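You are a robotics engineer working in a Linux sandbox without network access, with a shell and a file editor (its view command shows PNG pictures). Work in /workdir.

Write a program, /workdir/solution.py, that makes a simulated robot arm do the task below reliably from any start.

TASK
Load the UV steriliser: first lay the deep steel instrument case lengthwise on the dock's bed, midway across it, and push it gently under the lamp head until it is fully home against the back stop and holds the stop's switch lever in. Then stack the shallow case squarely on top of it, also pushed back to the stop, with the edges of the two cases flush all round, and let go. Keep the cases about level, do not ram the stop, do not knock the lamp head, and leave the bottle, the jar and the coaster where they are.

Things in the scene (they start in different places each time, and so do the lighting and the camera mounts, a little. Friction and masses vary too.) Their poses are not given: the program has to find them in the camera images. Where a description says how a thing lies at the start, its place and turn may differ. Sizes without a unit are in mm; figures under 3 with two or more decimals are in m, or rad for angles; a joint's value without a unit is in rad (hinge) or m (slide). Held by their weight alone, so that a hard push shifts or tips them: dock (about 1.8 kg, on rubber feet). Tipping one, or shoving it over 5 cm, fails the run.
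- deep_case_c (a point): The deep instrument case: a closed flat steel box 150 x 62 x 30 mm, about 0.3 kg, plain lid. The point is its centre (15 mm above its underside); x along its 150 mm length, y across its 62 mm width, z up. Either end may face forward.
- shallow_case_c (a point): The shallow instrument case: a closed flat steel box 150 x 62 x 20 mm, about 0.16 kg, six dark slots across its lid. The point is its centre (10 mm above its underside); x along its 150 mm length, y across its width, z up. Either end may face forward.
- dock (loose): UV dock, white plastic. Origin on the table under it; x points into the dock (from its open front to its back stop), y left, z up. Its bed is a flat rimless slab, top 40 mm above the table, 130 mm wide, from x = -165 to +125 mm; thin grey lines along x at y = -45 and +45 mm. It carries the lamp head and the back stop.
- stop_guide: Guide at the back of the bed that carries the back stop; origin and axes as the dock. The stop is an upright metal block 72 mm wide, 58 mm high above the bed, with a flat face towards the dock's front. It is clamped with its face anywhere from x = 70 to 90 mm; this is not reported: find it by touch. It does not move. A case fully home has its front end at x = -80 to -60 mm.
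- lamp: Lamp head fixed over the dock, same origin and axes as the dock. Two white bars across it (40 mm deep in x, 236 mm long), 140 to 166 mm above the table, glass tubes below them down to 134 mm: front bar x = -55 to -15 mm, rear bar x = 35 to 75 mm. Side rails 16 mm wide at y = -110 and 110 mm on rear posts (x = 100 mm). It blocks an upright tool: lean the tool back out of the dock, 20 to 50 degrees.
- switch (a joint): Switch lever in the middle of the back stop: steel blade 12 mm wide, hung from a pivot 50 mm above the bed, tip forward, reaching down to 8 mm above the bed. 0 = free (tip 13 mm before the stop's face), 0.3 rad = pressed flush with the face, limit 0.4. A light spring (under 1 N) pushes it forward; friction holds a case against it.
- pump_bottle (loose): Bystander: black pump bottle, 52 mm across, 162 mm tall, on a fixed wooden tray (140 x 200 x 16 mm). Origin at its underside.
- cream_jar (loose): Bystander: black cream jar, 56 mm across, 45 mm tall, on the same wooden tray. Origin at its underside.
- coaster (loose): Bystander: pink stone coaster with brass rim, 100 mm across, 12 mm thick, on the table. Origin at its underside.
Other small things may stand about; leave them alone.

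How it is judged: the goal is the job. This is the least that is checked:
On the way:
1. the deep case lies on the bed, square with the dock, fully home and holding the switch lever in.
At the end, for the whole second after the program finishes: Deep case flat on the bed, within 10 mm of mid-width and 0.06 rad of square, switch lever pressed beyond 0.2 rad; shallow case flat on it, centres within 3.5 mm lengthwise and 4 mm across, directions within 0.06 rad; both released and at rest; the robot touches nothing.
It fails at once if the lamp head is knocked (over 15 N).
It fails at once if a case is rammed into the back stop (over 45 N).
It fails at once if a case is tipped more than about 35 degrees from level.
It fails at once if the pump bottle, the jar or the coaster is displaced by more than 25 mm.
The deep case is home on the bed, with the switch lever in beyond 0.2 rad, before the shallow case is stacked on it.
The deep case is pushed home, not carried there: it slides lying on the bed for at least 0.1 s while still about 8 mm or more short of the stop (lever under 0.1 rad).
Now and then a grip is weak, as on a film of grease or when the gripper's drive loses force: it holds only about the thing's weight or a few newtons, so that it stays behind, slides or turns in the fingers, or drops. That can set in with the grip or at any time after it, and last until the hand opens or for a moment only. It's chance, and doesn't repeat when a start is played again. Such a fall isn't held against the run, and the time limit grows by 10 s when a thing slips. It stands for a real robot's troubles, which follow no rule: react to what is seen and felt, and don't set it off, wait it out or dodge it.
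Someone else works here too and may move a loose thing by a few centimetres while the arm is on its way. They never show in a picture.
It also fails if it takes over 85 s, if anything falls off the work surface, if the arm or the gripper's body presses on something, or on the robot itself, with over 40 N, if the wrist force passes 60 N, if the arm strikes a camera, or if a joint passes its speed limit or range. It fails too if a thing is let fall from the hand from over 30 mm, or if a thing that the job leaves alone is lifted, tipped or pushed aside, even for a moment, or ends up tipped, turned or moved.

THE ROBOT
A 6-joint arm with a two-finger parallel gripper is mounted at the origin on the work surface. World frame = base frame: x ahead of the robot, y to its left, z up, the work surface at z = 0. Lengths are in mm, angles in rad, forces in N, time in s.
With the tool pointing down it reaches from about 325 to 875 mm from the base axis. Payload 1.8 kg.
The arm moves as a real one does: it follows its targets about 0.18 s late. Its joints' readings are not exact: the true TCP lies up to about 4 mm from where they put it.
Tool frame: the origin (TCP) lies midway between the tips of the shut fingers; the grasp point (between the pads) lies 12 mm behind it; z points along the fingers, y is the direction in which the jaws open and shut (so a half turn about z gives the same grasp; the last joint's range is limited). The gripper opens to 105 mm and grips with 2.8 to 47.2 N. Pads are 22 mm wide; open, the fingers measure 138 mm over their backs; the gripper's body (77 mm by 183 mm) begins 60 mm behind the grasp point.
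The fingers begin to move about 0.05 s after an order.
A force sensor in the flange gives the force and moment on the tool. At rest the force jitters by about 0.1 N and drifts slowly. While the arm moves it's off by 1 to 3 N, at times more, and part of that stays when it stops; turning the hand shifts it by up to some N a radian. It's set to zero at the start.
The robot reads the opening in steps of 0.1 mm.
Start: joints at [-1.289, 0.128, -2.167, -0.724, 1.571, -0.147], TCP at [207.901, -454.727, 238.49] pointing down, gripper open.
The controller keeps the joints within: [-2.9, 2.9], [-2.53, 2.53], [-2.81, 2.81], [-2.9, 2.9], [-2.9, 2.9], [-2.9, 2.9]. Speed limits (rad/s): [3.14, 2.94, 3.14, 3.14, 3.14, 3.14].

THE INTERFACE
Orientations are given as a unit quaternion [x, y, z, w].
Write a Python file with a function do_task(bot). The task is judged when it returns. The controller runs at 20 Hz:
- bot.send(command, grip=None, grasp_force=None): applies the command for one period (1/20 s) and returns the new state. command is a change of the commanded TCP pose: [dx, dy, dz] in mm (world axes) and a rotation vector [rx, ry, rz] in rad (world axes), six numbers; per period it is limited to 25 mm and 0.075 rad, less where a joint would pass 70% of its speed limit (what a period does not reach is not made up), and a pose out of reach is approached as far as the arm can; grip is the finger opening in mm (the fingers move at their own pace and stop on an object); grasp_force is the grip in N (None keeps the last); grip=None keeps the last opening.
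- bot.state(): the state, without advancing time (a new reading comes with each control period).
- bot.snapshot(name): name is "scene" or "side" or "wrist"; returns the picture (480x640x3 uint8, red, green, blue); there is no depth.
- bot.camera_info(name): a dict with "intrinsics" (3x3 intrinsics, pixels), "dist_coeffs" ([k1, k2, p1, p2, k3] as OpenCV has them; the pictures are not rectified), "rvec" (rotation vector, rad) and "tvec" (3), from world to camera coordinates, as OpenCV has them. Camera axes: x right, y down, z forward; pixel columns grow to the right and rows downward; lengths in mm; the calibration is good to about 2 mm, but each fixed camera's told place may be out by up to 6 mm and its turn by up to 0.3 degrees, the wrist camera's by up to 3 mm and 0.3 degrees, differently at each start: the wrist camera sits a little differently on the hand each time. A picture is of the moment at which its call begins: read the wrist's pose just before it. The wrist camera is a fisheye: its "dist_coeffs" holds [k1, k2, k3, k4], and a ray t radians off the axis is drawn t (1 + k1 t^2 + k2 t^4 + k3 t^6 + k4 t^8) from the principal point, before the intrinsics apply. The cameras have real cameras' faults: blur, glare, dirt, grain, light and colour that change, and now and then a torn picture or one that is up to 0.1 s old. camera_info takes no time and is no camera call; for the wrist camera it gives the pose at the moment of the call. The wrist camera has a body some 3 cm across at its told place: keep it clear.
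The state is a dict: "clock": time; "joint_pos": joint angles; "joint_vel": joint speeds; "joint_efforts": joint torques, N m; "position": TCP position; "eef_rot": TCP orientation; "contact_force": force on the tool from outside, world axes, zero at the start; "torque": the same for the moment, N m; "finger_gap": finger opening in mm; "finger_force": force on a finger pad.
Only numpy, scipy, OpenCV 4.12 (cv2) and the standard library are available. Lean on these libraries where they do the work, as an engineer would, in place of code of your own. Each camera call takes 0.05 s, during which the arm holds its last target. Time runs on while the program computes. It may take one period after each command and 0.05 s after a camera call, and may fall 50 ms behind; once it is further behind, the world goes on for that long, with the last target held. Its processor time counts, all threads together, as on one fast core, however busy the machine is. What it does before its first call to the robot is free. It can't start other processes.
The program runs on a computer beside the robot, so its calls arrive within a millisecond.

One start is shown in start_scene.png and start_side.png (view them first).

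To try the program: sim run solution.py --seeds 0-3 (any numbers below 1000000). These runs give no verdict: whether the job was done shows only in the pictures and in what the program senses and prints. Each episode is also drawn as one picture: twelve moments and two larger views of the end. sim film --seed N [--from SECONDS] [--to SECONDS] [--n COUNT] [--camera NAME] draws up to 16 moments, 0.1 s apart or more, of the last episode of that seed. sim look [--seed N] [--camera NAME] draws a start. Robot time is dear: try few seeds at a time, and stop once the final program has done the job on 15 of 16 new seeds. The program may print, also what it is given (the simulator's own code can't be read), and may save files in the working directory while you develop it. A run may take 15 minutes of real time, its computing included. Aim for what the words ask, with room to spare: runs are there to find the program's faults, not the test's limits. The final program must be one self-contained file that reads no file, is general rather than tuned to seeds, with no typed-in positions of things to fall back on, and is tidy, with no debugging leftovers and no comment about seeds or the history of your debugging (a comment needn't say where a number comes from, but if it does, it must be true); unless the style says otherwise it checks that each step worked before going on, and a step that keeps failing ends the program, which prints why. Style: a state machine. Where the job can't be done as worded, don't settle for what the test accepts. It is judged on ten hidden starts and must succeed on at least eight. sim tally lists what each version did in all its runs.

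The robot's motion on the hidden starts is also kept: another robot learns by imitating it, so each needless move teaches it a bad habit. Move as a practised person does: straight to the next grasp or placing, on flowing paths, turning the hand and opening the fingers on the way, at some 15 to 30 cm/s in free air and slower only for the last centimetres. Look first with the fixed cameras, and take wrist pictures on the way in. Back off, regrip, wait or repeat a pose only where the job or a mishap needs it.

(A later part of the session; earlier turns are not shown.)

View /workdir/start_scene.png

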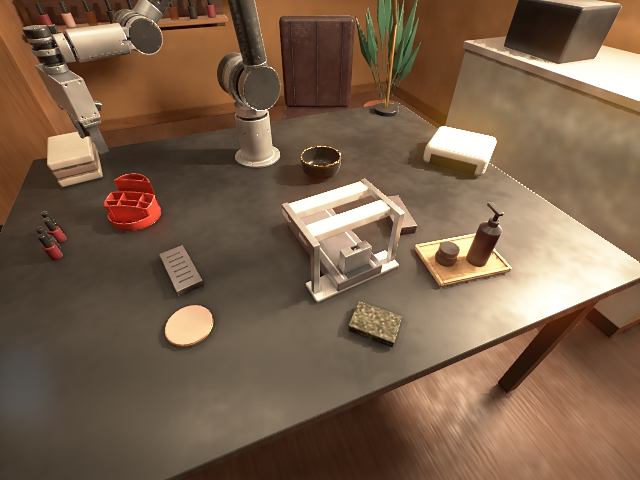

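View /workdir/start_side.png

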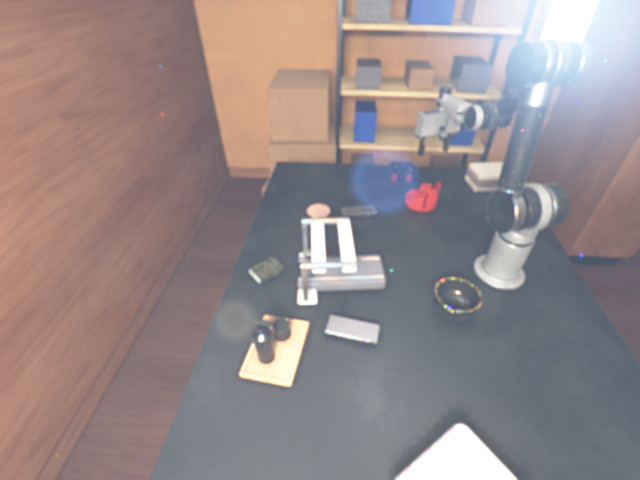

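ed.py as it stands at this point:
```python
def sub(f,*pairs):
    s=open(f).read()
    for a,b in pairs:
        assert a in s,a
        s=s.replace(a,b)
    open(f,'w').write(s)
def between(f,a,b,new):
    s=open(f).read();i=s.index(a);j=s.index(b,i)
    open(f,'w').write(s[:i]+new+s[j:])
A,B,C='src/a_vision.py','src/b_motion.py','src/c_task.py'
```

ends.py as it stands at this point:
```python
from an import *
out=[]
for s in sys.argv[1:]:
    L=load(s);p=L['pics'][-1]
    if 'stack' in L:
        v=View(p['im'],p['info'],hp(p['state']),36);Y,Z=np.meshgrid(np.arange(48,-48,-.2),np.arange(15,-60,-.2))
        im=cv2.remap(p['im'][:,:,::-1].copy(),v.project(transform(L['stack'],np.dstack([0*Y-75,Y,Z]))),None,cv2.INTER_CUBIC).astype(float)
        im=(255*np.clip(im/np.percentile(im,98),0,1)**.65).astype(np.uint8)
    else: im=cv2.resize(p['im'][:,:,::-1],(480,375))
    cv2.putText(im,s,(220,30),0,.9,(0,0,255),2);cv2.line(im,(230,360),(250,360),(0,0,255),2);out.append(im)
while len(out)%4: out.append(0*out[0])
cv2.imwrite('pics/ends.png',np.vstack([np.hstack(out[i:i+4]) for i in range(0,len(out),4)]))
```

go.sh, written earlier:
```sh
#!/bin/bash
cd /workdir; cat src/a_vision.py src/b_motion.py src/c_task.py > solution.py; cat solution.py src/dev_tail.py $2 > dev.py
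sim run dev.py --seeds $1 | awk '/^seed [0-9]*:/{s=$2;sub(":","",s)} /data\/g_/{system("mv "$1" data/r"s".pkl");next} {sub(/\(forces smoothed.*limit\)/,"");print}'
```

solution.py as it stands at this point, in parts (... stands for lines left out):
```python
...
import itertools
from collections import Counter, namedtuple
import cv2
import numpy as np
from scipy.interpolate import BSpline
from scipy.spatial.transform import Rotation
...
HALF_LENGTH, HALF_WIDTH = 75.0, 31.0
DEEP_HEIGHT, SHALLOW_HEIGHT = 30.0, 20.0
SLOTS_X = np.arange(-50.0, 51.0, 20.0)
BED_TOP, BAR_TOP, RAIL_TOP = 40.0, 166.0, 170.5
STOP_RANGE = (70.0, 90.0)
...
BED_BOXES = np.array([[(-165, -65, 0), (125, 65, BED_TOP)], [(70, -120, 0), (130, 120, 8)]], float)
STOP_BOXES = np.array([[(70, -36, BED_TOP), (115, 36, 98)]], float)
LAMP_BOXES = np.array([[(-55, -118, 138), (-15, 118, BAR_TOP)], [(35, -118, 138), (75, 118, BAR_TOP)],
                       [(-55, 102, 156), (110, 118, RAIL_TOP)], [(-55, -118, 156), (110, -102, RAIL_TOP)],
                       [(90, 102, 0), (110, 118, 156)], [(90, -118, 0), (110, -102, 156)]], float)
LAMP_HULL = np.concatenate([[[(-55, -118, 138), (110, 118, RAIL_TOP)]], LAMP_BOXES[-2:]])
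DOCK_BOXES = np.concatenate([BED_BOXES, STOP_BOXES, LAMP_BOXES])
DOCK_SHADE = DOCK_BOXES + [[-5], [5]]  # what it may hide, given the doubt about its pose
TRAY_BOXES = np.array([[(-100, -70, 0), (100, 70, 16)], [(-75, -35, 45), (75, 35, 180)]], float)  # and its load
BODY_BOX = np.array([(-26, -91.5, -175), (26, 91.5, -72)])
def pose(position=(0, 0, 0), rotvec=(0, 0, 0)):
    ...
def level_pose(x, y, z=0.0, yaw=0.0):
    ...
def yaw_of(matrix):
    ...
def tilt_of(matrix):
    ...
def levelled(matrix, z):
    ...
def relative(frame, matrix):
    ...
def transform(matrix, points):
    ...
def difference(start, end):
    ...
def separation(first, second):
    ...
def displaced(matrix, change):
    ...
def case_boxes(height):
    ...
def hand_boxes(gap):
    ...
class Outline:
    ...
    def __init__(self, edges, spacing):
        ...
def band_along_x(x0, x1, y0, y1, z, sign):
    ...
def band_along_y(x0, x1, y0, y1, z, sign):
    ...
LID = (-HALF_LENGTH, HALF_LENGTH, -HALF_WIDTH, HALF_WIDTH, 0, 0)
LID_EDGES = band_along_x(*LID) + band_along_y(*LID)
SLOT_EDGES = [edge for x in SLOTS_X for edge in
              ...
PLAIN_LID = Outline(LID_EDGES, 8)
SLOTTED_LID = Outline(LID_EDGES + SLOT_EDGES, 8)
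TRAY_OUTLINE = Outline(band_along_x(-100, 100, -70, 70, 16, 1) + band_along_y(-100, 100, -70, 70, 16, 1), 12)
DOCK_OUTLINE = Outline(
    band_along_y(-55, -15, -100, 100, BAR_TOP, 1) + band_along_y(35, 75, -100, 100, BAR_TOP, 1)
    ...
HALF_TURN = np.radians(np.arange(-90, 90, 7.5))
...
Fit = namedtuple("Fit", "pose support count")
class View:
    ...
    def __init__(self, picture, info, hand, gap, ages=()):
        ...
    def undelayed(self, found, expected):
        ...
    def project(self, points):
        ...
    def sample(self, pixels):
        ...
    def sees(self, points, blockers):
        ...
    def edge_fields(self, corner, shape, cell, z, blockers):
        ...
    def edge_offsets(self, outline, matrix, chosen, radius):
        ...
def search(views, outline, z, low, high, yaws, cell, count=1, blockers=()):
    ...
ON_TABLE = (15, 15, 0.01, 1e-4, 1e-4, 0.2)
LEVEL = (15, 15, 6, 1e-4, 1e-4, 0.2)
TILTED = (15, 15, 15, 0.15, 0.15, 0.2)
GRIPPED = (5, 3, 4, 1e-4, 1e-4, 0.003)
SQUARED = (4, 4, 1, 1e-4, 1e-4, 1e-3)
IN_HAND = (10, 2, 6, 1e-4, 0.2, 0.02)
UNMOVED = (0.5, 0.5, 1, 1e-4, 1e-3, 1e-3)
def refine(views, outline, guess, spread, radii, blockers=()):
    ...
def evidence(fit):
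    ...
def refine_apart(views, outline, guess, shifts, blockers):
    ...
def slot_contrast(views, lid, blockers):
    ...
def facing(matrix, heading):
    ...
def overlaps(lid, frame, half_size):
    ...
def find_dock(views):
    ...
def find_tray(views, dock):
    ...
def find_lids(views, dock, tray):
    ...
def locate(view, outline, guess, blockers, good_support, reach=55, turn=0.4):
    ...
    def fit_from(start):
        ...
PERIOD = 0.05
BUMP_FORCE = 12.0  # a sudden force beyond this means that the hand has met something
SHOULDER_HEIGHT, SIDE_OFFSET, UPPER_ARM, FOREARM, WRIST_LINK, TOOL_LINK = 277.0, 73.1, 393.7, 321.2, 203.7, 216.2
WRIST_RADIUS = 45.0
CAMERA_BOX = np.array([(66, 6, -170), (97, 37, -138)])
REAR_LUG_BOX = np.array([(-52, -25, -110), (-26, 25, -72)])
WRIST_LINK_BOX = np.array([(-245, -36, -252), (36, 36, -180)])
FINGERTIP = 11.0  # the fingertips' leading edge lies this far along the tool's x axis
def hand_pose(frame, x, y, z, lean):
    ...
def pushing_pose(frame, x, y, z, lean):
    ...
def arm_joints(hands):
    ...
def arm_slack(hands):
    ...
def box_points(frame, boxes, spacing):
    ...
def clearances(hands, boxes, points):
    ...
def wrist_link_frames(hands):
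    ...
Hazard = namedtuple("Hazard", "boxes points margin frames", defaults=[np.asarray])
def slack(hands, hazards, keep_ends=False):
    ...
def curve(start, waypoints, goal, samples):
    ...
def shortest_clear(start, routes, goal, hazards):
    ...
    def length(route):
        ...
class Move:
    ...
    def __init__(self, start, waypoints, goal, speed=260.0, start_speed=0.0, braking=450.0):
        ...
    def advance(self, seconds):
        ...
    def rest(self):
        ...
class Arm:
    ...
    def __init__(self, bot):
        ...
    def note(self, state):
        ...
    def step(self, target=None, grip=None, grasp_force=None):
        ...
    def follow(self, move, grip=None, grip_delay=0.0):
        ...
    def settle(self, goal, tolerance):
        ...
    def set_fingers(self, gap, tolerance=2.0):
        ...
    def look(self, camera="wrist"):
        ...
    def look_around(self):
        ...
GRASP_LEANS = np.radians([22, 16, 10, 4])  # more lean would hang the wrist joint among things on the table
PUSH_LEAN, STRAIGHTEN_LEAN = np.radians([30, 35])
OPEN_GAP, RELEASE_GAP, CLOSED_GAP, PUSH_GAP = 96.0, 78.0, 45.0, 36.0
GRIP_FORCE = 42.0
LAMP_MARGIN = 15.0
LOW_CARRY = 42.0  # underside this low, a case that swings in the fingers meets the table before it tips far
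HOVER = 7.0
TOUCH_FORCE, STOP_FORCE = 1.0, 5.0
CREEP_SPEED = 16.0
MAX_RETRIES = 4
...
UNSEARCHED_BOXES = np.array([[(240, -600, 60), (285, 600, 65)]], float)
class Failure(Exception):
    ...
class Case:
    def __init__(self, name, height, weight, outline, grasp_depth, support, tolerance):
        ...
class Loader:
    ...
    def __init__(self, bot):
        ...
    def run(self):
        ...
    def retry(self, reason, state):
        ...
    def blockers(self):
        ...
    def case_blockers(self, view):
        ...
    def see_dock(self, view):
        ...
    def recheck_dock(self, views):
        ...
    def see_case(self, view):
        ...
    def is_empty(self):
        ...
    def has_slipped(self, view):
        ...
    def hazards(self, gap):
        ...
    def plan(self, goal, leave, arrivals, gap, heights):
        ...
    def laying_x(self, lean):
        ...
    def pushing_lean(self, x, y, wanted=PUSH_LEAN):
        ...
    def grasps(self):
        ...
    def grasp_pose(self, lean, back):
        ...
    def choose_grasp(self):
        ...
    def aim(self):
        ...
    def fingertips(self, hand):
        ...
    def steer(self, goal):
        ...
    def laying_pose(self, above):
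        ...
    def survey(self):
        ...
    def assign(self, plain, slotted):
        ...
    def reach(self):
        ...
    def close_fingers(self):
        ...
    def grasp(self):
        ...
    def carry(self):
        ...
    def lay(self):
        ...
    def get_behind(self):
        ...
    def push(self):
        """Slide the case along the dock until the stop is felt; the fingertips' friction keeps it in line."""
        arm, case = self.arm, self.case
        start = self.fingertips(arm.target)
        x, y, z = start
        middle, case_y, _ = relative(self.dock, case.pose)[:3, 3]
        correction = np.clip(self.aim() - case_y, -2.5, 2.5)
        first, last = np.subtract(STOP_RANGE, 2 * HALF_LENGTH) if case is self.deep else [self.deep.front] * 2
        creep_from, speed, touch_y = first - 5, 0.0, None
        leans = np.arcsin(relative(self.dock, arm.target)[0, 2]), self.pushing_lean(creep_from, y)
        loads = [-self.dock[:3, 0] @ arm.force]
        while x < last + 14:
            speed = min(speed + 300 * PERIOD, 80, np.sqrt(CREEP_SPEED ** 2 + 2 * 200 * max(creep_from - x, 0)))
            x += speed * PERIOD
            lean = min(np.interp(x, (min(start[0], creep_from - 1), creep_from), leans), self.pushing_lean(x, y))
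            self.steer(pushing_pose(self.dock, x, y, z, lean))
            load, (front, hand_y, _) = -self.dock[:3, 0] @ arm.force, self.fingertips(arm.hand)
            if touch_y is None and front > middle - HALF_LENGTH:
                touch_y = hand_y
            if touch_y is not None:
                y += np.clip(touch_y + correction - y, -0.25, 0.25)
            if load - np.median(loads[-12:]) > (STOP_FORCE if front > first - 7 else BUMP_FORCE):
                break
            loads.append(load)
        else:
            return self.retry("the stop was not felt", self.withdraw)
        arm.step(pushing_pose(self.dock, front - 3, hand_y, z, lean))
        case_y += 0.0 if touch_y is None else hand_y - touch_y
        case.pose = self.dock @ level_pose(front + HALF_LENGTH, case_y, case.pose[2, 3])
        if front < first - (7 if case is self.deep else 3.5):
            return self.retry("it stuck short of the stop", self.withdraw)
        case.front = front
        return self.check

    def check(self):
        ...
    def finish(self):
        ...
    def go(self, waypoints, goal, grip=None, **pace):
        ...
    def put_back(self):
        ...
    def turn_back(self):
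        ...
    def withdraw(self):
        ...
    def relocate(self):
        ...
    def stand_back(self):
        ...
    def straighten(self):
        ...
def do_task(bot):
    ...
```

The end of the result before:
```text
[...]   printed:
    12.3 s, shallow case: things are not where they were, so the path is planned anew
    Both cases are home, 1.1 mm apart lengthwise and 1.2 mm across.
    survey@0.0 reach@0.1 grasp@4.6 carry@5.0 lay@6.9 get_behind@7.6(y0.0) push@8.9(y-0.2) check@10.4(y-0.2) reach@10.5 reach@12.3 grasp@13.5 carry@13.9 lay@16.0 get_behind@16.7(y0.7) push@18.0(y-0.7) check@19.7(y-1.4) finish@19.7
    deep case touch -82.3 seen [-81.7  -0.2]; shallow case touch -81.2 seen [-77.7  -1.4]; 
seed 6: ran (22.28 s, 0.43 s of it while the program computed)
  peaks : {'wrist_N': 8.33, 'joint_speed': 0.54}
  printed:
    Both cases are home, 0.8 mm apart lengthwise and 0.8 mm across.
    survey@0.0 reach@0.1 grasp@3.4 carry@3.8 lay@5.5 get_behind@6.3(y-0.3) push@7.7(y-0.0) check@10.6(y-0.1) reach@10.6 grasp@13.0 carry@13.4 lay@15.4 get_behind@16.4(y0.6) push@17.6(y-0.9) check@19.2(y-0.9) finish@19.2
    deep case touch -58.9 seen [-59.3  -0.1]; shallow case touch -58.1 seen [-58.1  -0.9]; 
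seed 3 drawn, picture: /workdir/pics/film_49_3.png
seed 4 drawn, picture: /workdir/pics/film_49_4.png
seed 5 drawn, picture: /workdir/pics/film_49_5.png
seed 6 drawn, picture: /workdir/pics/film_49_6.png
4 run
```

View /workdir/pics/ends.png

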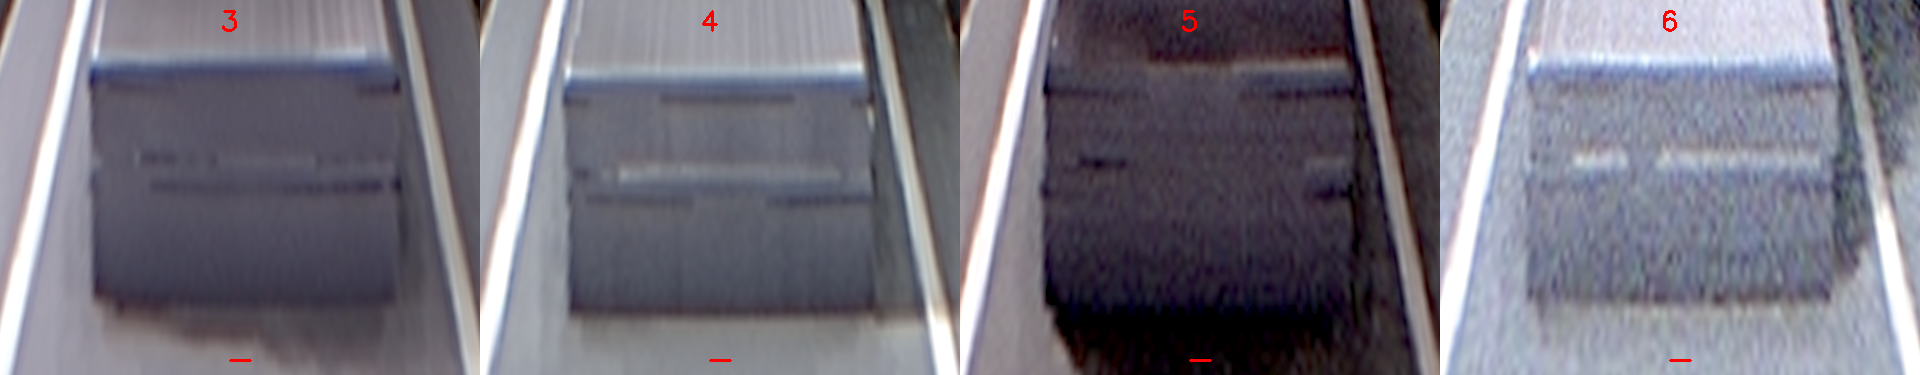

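```bash
cd /workdir; python3 an.py p 5 10.6 14 | cut -c1-140; python3 - <<'E'
from ed import *
sub(C,("np.clip(self.aim() - case_y, -2.5, 2.5)","np.clip(0.5 * (self.aim() - case_y), -2, 2)"),
("np.subtract(STOP_RANGE, 2 * HALF_LENGTH) if","np.subtract(STOP_RANGE, 2 * HALF_LENGTH + 3) if"),("while x < last + 14","while x < last + 16"))
E
./go.sh 11,20,25,32
```

View /workdir/pics/an.png

```text
11.56 reach  | DOCK_ [655.7 -28.9   2.0] yaw-5.3 tilt0 s0.66 n182 | SLOTT [ 489.9 -368.1   20.7] yaw-4.6 tilt0 s0.80 n65
11.91 reach  | SLOTT [ 489.6 -368.6   20.3] yaw-5.2 tilt0 s0.84 n56
12.26 reach  | SLOTT [ 489.4 -366.2   22.1] yaw-4.8 tilt0 s0.93 n59
12.96 reach  | SLOTT [ 489.2 -366.7   20.8] yaw-4.8 tilt0 s0.98 n64
13.56 grasp 
13.61 grasp  | DOCK_ [654.0 -25.5  -0.0] yaw-4.8 tilt0 s0.78 n179
13.86 grasp  | SLOTT [ 488.9 -368.7   20.9] yaw-4.8 tilt0 s0.97 n59
seed 11: ran (21.99 s, 0.59 s of it while the program computed)
  peaks : {'wrist_N': 8.23, 'joint_speed': 0.55}
  printed:
    Both cases are home, 1.7 mm apart lengthwise and 1.6 mm across.
    survey@0.0 reach@0.1 grasp@5.3 carry@5.7 lay@7.3 get_behind@8.0(y-1.4) push@9.0(y-1.4) check@10.3(y-1.2) reach@10.4 grasp@12.3 carry@12.7 lay@14.0 get_behind@14.6(y-0.1) push@16.1(y-2.1) check@17.7(y-2.9) finish@17.8
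    deep case touch -73.9 seen [-74.7  -1.2]; shallow case touch -72.2 seen [-73.1  -2.9]; 
seed 20: ran (23.5 s, 0.5 s of it while the program computed)
  peaks : {'wrist_N': 8.08, 'joint_speed': 0.56}; upsets: ['deep_case was moved 26 mm at 1.8 s']
  printed:
    4.4 s, deep case: it slipped out of the fingers
    Both cases are home, 0.6 mm apart lengthwise and 0.2 mm across.
    survey@0.0 reach@0.1 grasp@3.6 carry@4.0 turn_back@4.4 relocate@5.2 reach@5.3 grasp@6.5 carry@6.8 lay@8.6 get_behind@9.4(y0.1) push@10.8(y0.1) check@13.2(y-0.6) reach@13.2 grasp@15.1 carry@15.4 lay@16.8 get_behind@17.8(y-0.4) push@18.9(y-1.1) check@20.2(y-0.9) finish@20.2
    deep case touch -69.0 seen [-68.5  -0.6]; shallow case touch -68.5 seen [-68.1  -0.9]; 
seed 25: ran (23.93 s, 0.68 s of it while the program computed)
  peaks : {'wrist_N': 10.59, 'joint_speed': 0.57}
  printed:
    Both cases are home, 1.4 mm apart lengthwise and 1.0 mm across.
    survey@0.0 reach@0.1 grasp@4.8 carry@5.2 lay@7.1 get_behind@8.1(y1.9) push@9.4(y0.9) check@10.8(y2.0) reach@10.9 grasp@13.3 carry@13.7 lay@15.8 get_behind@16.4(y3.8) push@17.9(y1.8) check@19.6(y3.0) finish@19.7
    deep case touch -78.2 seen [-79.1   2. ]; shallow case touch -76.8 seen [-77.8   3. ]; 
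seed 32: ran (31.51 s, 0.96 s of it while the program computed)
  peaks : {'wrist_N': 9.51, 'joint_speed': 0.53}
  printed:
    6.6 s, deep case: it slipped out of the fingers
    19.9 s, shallow case: it slipped out of the fingers
    Both cases are home, 0.9 mm apart lengthwise and 0.2 mm across.
    survey@0.0 reach@0.1 grasp@5.6 carry@6.0 turn_back@6.6 relocate@7.3 reach@7.3 grasp@8.3 carry@8.7 lay@10.8 get_behind@11.9(y2.2) push@13.3(y0.8) check@16.3(y2.2) reach@16.3 grasp@19.1 carry@19.5 turn_back@19.9 relocate@20.7 reach@20.8 grasp@21.9 carry@22.3 lay@24.9 get_behind@25.5(y2.9) push@26.8(y2.0) check@28.4(y2.0) finish@28.4
    deep case touch -64.4 seen [-63.6   2.2]; shallow case touch -63.5 seen [-63.5   2. ]; 
seed 11 drawn, picture: /workdir/pics/film_53_11.png
seed 20 drawn, picture: /workdir/pics/film_53_20.png
seed 25 drawn, picture: /workdir/pics/film_53_25.png
seed 32 drawn, picture: /workdir/pics/film_53_32.png
4 run
```

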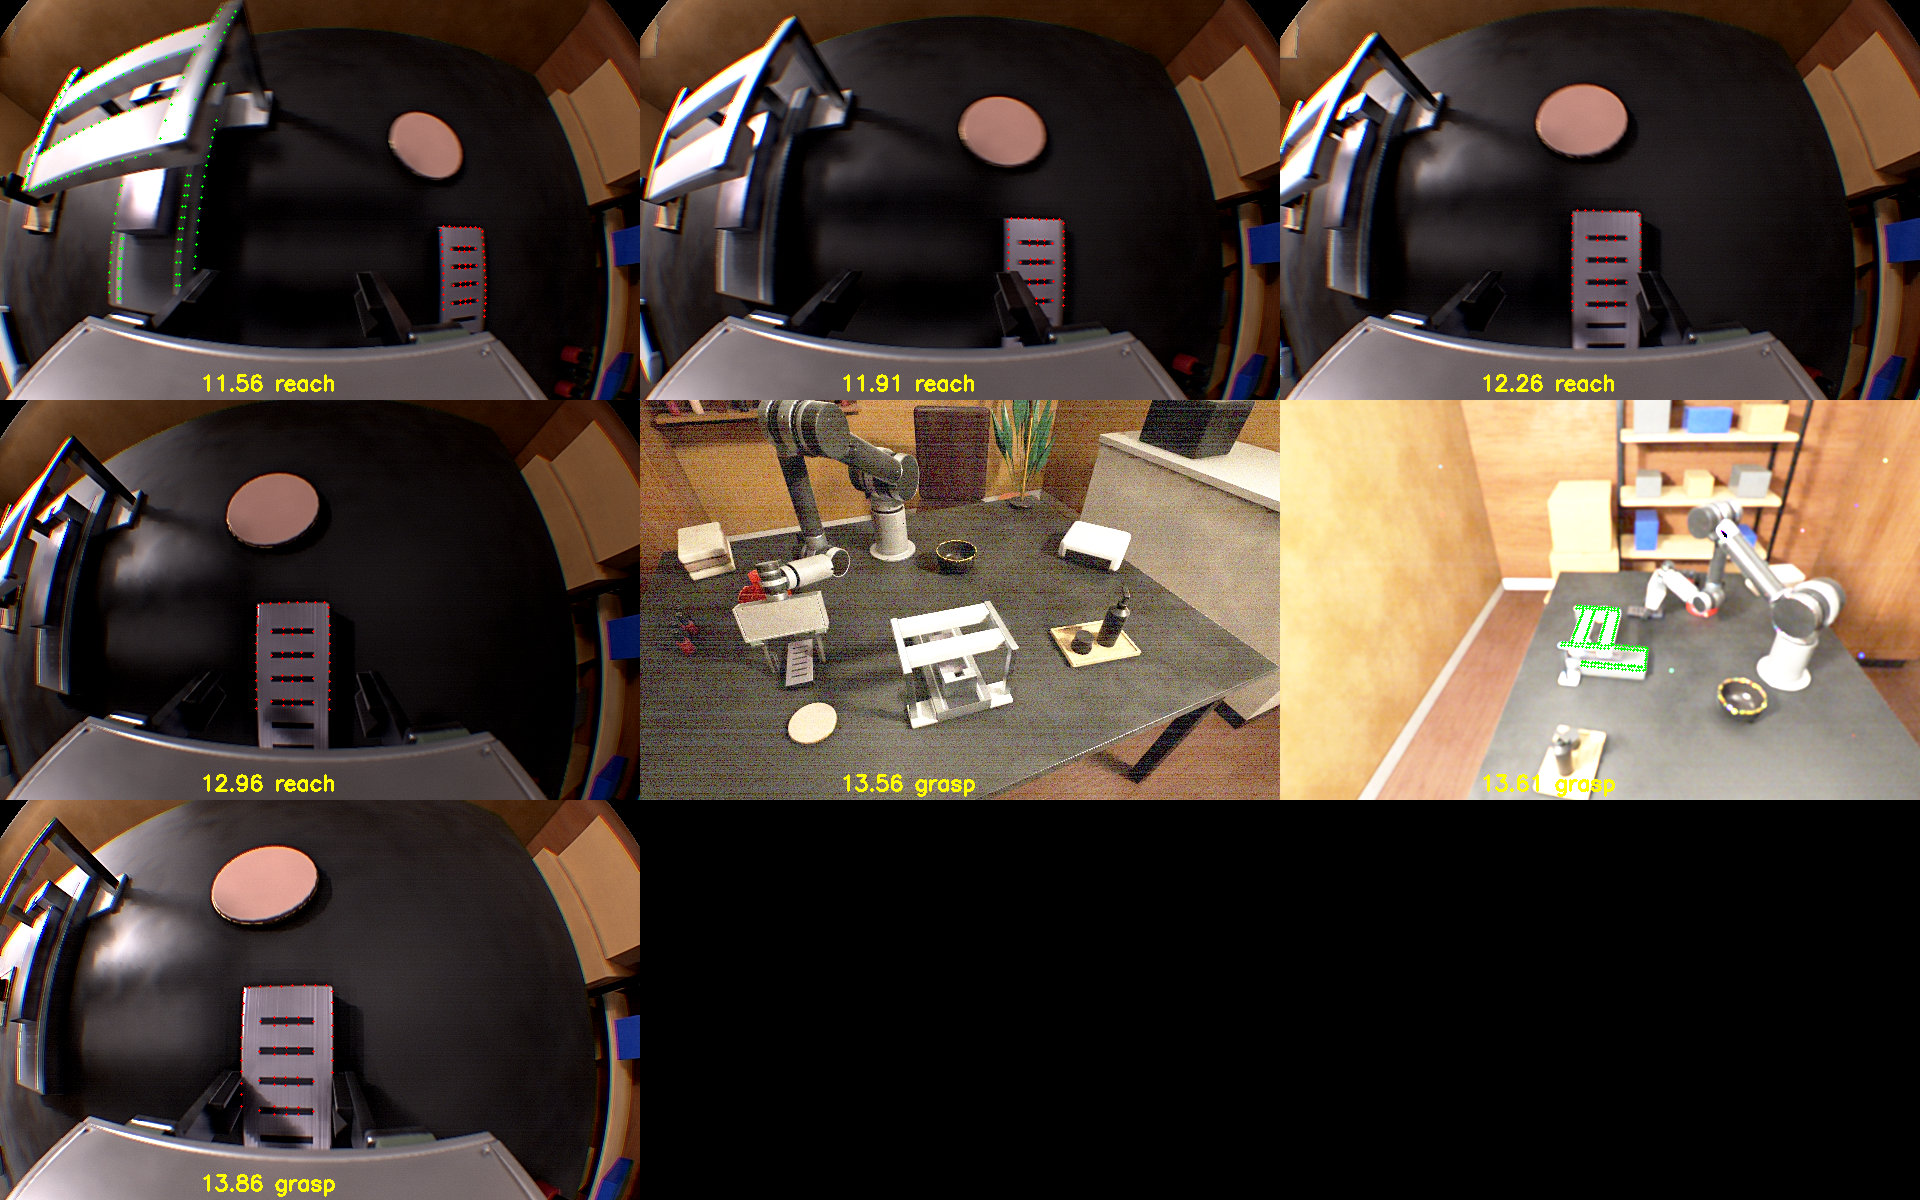

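```bash
cd /workdir; c(){ python3 an.py s $@ | sed -E 's/ c \[[^]]*\]//'; echo; }; c 32 5.9 6.7; c 32 19.4 20; c 11 9.95 10.9; c 11 17.3 18; c 11 14.3 16.2 2; python3 an.py p 11 8.5 19 | grep -E 'behind|check'; python3 ends.py 11 20 25 32
```

View /workdir/pics/ends.png

```text
5.92 grasp  [ 19.7 226.2  15.8] l4 lag [-0.3  0.3 -1.8] F [2.1 1.9 1.7] g61.8 f42
5.97 grasp  [ 19.8 226.2  15.8] l4 lag [-0.4  0.3 -1.8] F [2.0 2.0 2.2] g61.8 f42
6.16 carry  [ 19.9 226.2  15.6] l4 lag [-0.5  0.3 -0.1] F [3.1 2.3 1.3] g61.9 f8
6.21 carry  [ 19.9 226.2  15.5] l4 lag [-0.6  0.3  2.0] F [3.0 2.5 0.4] g61.9 f7
6.26 carry  [ 19.9 226.2  15.5] l4 lag [-1.1  0.3  5.9] F [3.0 2.7 0.5] g61.9 f7
6.31 carry  [ 19.9 226.2  15.5] l4 lag [-2.6  0.3 11.5] F [3.2 2.7 0.3] g61.9 f7
6.36 carry  [ 20.0 226.3  16.3] l4 lag [-6.0  0.2 17.4] F [ 3.4  2.7 -1.3] g61.9 f7
6.41 carry  [ 20.0 226.3  19.2] l4 lag [-11.7   0.2  21.1] F [ 3.9  2.8 -0.4] g61.9 f7
6.46 carry  [ 18.7 225.6  24.0] l4 lag [-18.4   1.0  21.9] F [ 2.9  2.7 -1.3] g61.9 f7
6.51 carry  [ 16.3 224.3  30.5] l4 lag [-26.4   2.3  19.9] F [ 2.9  2.2 -0.6] g61.4 f7
6.56 carry  [ 12.7 222.9  37.8] l4 lag [-34.4   3.7  15.6] F [3.3 1.4 1.7] g51.2 f0
6.61 turn_b [  6.2 221.9  43.6] l4 lag [-27.1   4.6  10.1] F [3.7 1.7 1.8] g47.2 f0
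6.66 turn_b [ -1.6 221.5  47.9] l4 lag [-17.1   5.0   7.0] F [1.3 3.8 0.8] g51.3 f0

19.43 grasp  [ -42.7 -475.3   10.9] l22 lag [-0.5  0.7 -1.9] F [1.3 1.6 3.1] g61.7 f42
19.52 carry  [ -42.6 -475.3   10.9] l22 lag [-0.6  1.0 -0.2] F [0.9 2.0 4.7] g61.7 f42
19.57 carry  [ -42.7 -475.3   10.8] l22 lag [-0.6  1.1  1.7] F [2.0 1.2 1.7] g61.9 f11
19.62 carry  [ -42.7 -475.3   10.8] l22 lag [-0.7  2.3  5.6] F [1.9 1.1 1.5] g61.9 f6
19.68 carry  [ -42.7 -475.3   10.8] l22 lag [-1.0  5.0 10.5] F [ 1.6  1.2 -0.3] g61.9 f6
19.73 carry  [ -42.3 -475.8   12.4] l22 lag [-2.0 10.4 14.5] F [ 2.3  0.0 -0.2] g61.9 f6
19.77 carry  [ -42.8 -475.2   15.1] l22 lag [-2.3 17.0 17.4] F [ 0.9  0.2 -0.7] g61.9 f6
19.82 carry  [ -44.4 -473.3   19.3] l22 lag [-1.8 24.6 18.6] F [-0.1 -1.0 -0.1] g61.8 f6
19.88 carry  [ -45.8 -469.1   24.7] l22 lag [-1.7 31.3 18.0] F [ 1.2 -0.3 -0.3] g58.0 f0
19.93 carry  [ -47.0 -462.3   29.9] l22 lag [-1.8 35.7 17.0] F [0.3 0.1 1.7] g49.5 f0
19.98 turn_b [ -47.7 -454.5   35.7] l22 lag [-1.1 27.2 11.5] F [2.7 0.6 1.9] g46.6 f0

9.99 push   [-88.5  -1.7  51.6] l23 lag [ 2.5 -0.6 -0.9] F [-1.5  1.3 -0.0] g36.0 f0
10.04 push   [-87.7  -1.9  51.6] l23 lag [ 2.5 -0.4 -0.9] F [-1.6  1.6  0.5] g36.0 f0
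10.09 push   [-86.9  -2.0  51.6] l23 lag [ 2.5 -0.1 -0.9] F [-0.7  1.4  1.2] g36.0 f0
10.14 push   [-86.1  -2.1  51.6] l23 lag [ 2.4  0.1 -0.9] F [-1.0  1.5  1.0] g36.0 f0
10.19 push   [-85.3  -2.4  51.6] l23 lag [ 2.4  0.5 -0.9] F [-0.8  1.0  0.7] g36.0 f0
10.24 push   [-84.5  -2.6  51.6] l23 lag [ 2.4  0.9 -0.9] F [-2.4  1.2  1.4] g36.0 f1
10.29 push   [-84.0  -2.7  51.5] l23 lag [ 2.7  1.2 -0.8] F [-8.9  1.4  4.6] g36.0 f4
10.34 push   [-83.4  -2.8  51.6] l23 lag [-3.6  0.1 -0.9] F [-8.4  1.6  2.8] g36.0 f4
10.44 reach  [-83.1  -2.9  51.7] l23 lag [-4.4  0.1  0.1] F [-5.5  1.5 -0.6] g36.0 f3
10.49 reach  [-83.0  -2.9  52.1] l23 lag [-5.3  0.1  1.7] F [-7.9  1.7 -1.2] g36.0 f4
10.54 reach  [-82.7  -2.9  52.9] l23 lag [-7.1 -0.2  4.6] F [-4.4  1.2 -1.8] g36.0 f2
10.59 reach  [-83.3  -2.8  54.1] l24 lag [-8.7 -1.3  8.8] F [0.3 0.7 0.3] g36.0 f0
10.64 reach  [-85.2  -2.5  55.4] l23 lag [-9.2 -4.0 14.2] F [-0.4  1.1  0.8] g36.0 f0
10.69 reach  [-88.3  -2.3  57.1] l23 lag [-8.1 -8.6 19.4] F [-0.3  1.9  0.3] g36.0 f0
10.74 reach  [-91.4  -2.8  60.7] l23 lag [ -6.1 -14.0  21.6] F [ 0.0  1.8 -0.9] g36.0 f0
10.79 reach  [-93.5  -5.3  66.4] l23 lag [ -4.2 -19.5  20.3] F [-1.3  1.8 -0.7] g36.0 f0
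10.84 reach  [-94.2  -9.4  73.9] l23 lag [ -2.9 -25.5  16.0] F [-1.0  1.7 -0.2] g36.0 f0

17.34 push   [-89.4  -3.1  75.2] l26 lag [ 4.9  0.9 -0.2] F [-1.0  0.7  1.1] g36.0 f0
17.39 push   [-88.0  -3.2  75.5] l26 lag [ 4.3  1.0 -0.4] F [-1.1  0.7  0.3] g36.0 f0
17.44 push   [-86.7  -3.4  75.7] l26 lag [ 3.8  1.2 -0.6] F [-1.1  1.1  0.8] g36.0 f0
17.49 push   [-85.6  -3.5  75.9] l27 lag [ 3.5  1.5 -0.9] F [-1.0  1.2  0.2] g36.0 f0
17.54 push   [-84.5  -3.6  76.2] l27 lag [ 3.2  1.8 -1.1] F [-0.6  1.2  0.5] g36.0 f0
17.59 push   [-83.6  -3.8  75.9] l27 lag [ 3.1  2.0 -0.8] F [-0.8  1.5  1.0] g36.0 f0
17.64 push   [-82.7  -3.9  75.8] l27 lag [ 3.0  2.3 -0.8] F [-3.0  1.1  1.3] g36.0 f2
17.69 push   [-82.1  -4.0  75.8] l27 lag [ 3.1  2.6 -0.7] F [-8.6  0.7  2.8] g36.0 f4
17.74 push   [-81.3  -4.2  75.9] l27 lag [-3.7  0.1 -0.8] F [-7.9  0.6  0.3] g36.0 f4
17.84 finish [-81.0  -4.2  76.3] l27 lag [-4.7  0.2 -0.7] F [-6.7  0.9 -0.9] g36.0 f3
17.89 finish [-80.7  -4.1  77.1] l27 lag [-6.9 -0.0  0.1] F [-8.3  0.2  0.0] g36.0 f4
17.94 finish [-80.8  -3.9  78.2] l27 lag [-10.1  -0.2   1.8] F [-4.3  0.8  0.0] g36.0 f2
17.99 finish [-81.7  -3.8  79.7] l27 lag [-13.8  -0.3   4.1] F [-0.3  0.6  0.2] g36.0 f0

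14.39 lay    [-66.4   0.5  87.3] l22 lag [-0.5 -1.3 -4.9] F [-0.3  1.0 -0.6] g61.7 f42
14.49 lay    [-67.1   0.6  84.1] l22 lag [ 0.2 -1.5 -3.4] F [-0.2  0.3 -0.6] g61.7 f42
14.59 lay    [-67.1   0.6  82.0] l22 lag [ 0.3 -1.5 -3.1] F [ 0.1  1.3 -0.4] g61.7 f42
14.69 get_be [-66.6   0.6  81.3] l22 lag [-0.3 -1.5  0.0] F [-1.9  1.8  8.1] g61.7 f42
14.79 get_be [-66.8   0.6  80.5] l22 lag [-0.1 -1.4  0.9] F [0.0 1.3 1.6] g72.9 f0
14.89 get_be [-66.8   0.3  80.4] l22 lag [-3.4 -1.1  0.8] F [-0.3  1.7  1.1] g77.4 f0
14.99 get_be [-66.7  -0.7  81.0] l22 lag [-13.6  -0.1   0.1] F [0.4 1.1 0.3] g77.9 f0
15.09 get_be [-73.1  -1.1  81.4] l22 lag [-20.8   0.3  -0.6] F [-0.1  1.6  1.6] g78.0 f0
15.19 get_be [-86.1  -0.4  75.7] l18 lag [-16.9  -0.3   4.9] F [-1.9  1.5 -0.5] g78.0 f0
15.29 get_be [-95.2  -1.0  76.1] l15 lag [-17.0   0.3   4.4] F [0.7 1.0 0.3] g78.0 f0
15.39 get_be [-102.9   -2.0   79.0] l11 lag [-26.8   1.3   1.2] F [ 0.6  2.0 -0.4] g78.0 f0
15.49 get_be [-115.6   -2.3   80.7] l7 lag [-34.1   1.7  -0.9] F [ 1.9  0.7 -0.7] g78.0 f0
15.59 get_be [-130.7   -1.7   85.3] l5 lag [-22.4   1.1  -5.5] F [2.3 1.1 1.1] g78.0 f0
15.69 get_be [-141.5   -1.0   85.3] l3 lag [-11.7   0.4  -5.5] F [2.4 0.9 0.9] g78.0 f0
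15.79 get_be [-148.6   -0.5   81.6] l2 lag [-4.6 -0.1 -1.9] F [2.2 0.9 1.0] g78.0 f0
15.89 get_be [-151.3   -0.8   80.2] l2 lag [-1.8  0.3 -0.4] F [2.2 0.5 1.0] g73.9 f0
15.99 get_be [-152.6   -1.0   79.5] l1 lag [-0.6  0.4  0.2] F [2.5 1.1 0.2] g57.3 f0
16.14 push   [-153.2   -1.1   79.5] l1 lag [0.7 0.9 0.3] F [2.5 1.0 0.2] g37.5 f0

8.99 get_behind  | DOCK_ [513.3 -74.8  -1.3] yaw-10.9 tilt0 s0.96 n133 | PLAIN [504.1 -74.5  68.9] yaw-10.0 tilt0 s0.86 n22
10.34 check  | PLAIN [513.3 -76.1  70.0] yaw-10.9 tilt0 s0.75 n16
16.04 get_behind  | DOCK_ [515.7 -75.1  -0.2] yaw-10.8 tilt0 s0.90 n109 | SLOTT [457.0 -64.2  88.1] yaw-10.6 tilt0 s0.94 n62
17.74 check  | SLOTT [514.6 -78.0  89.9] yaw-10.9 tilt0 s0.74 n35
```

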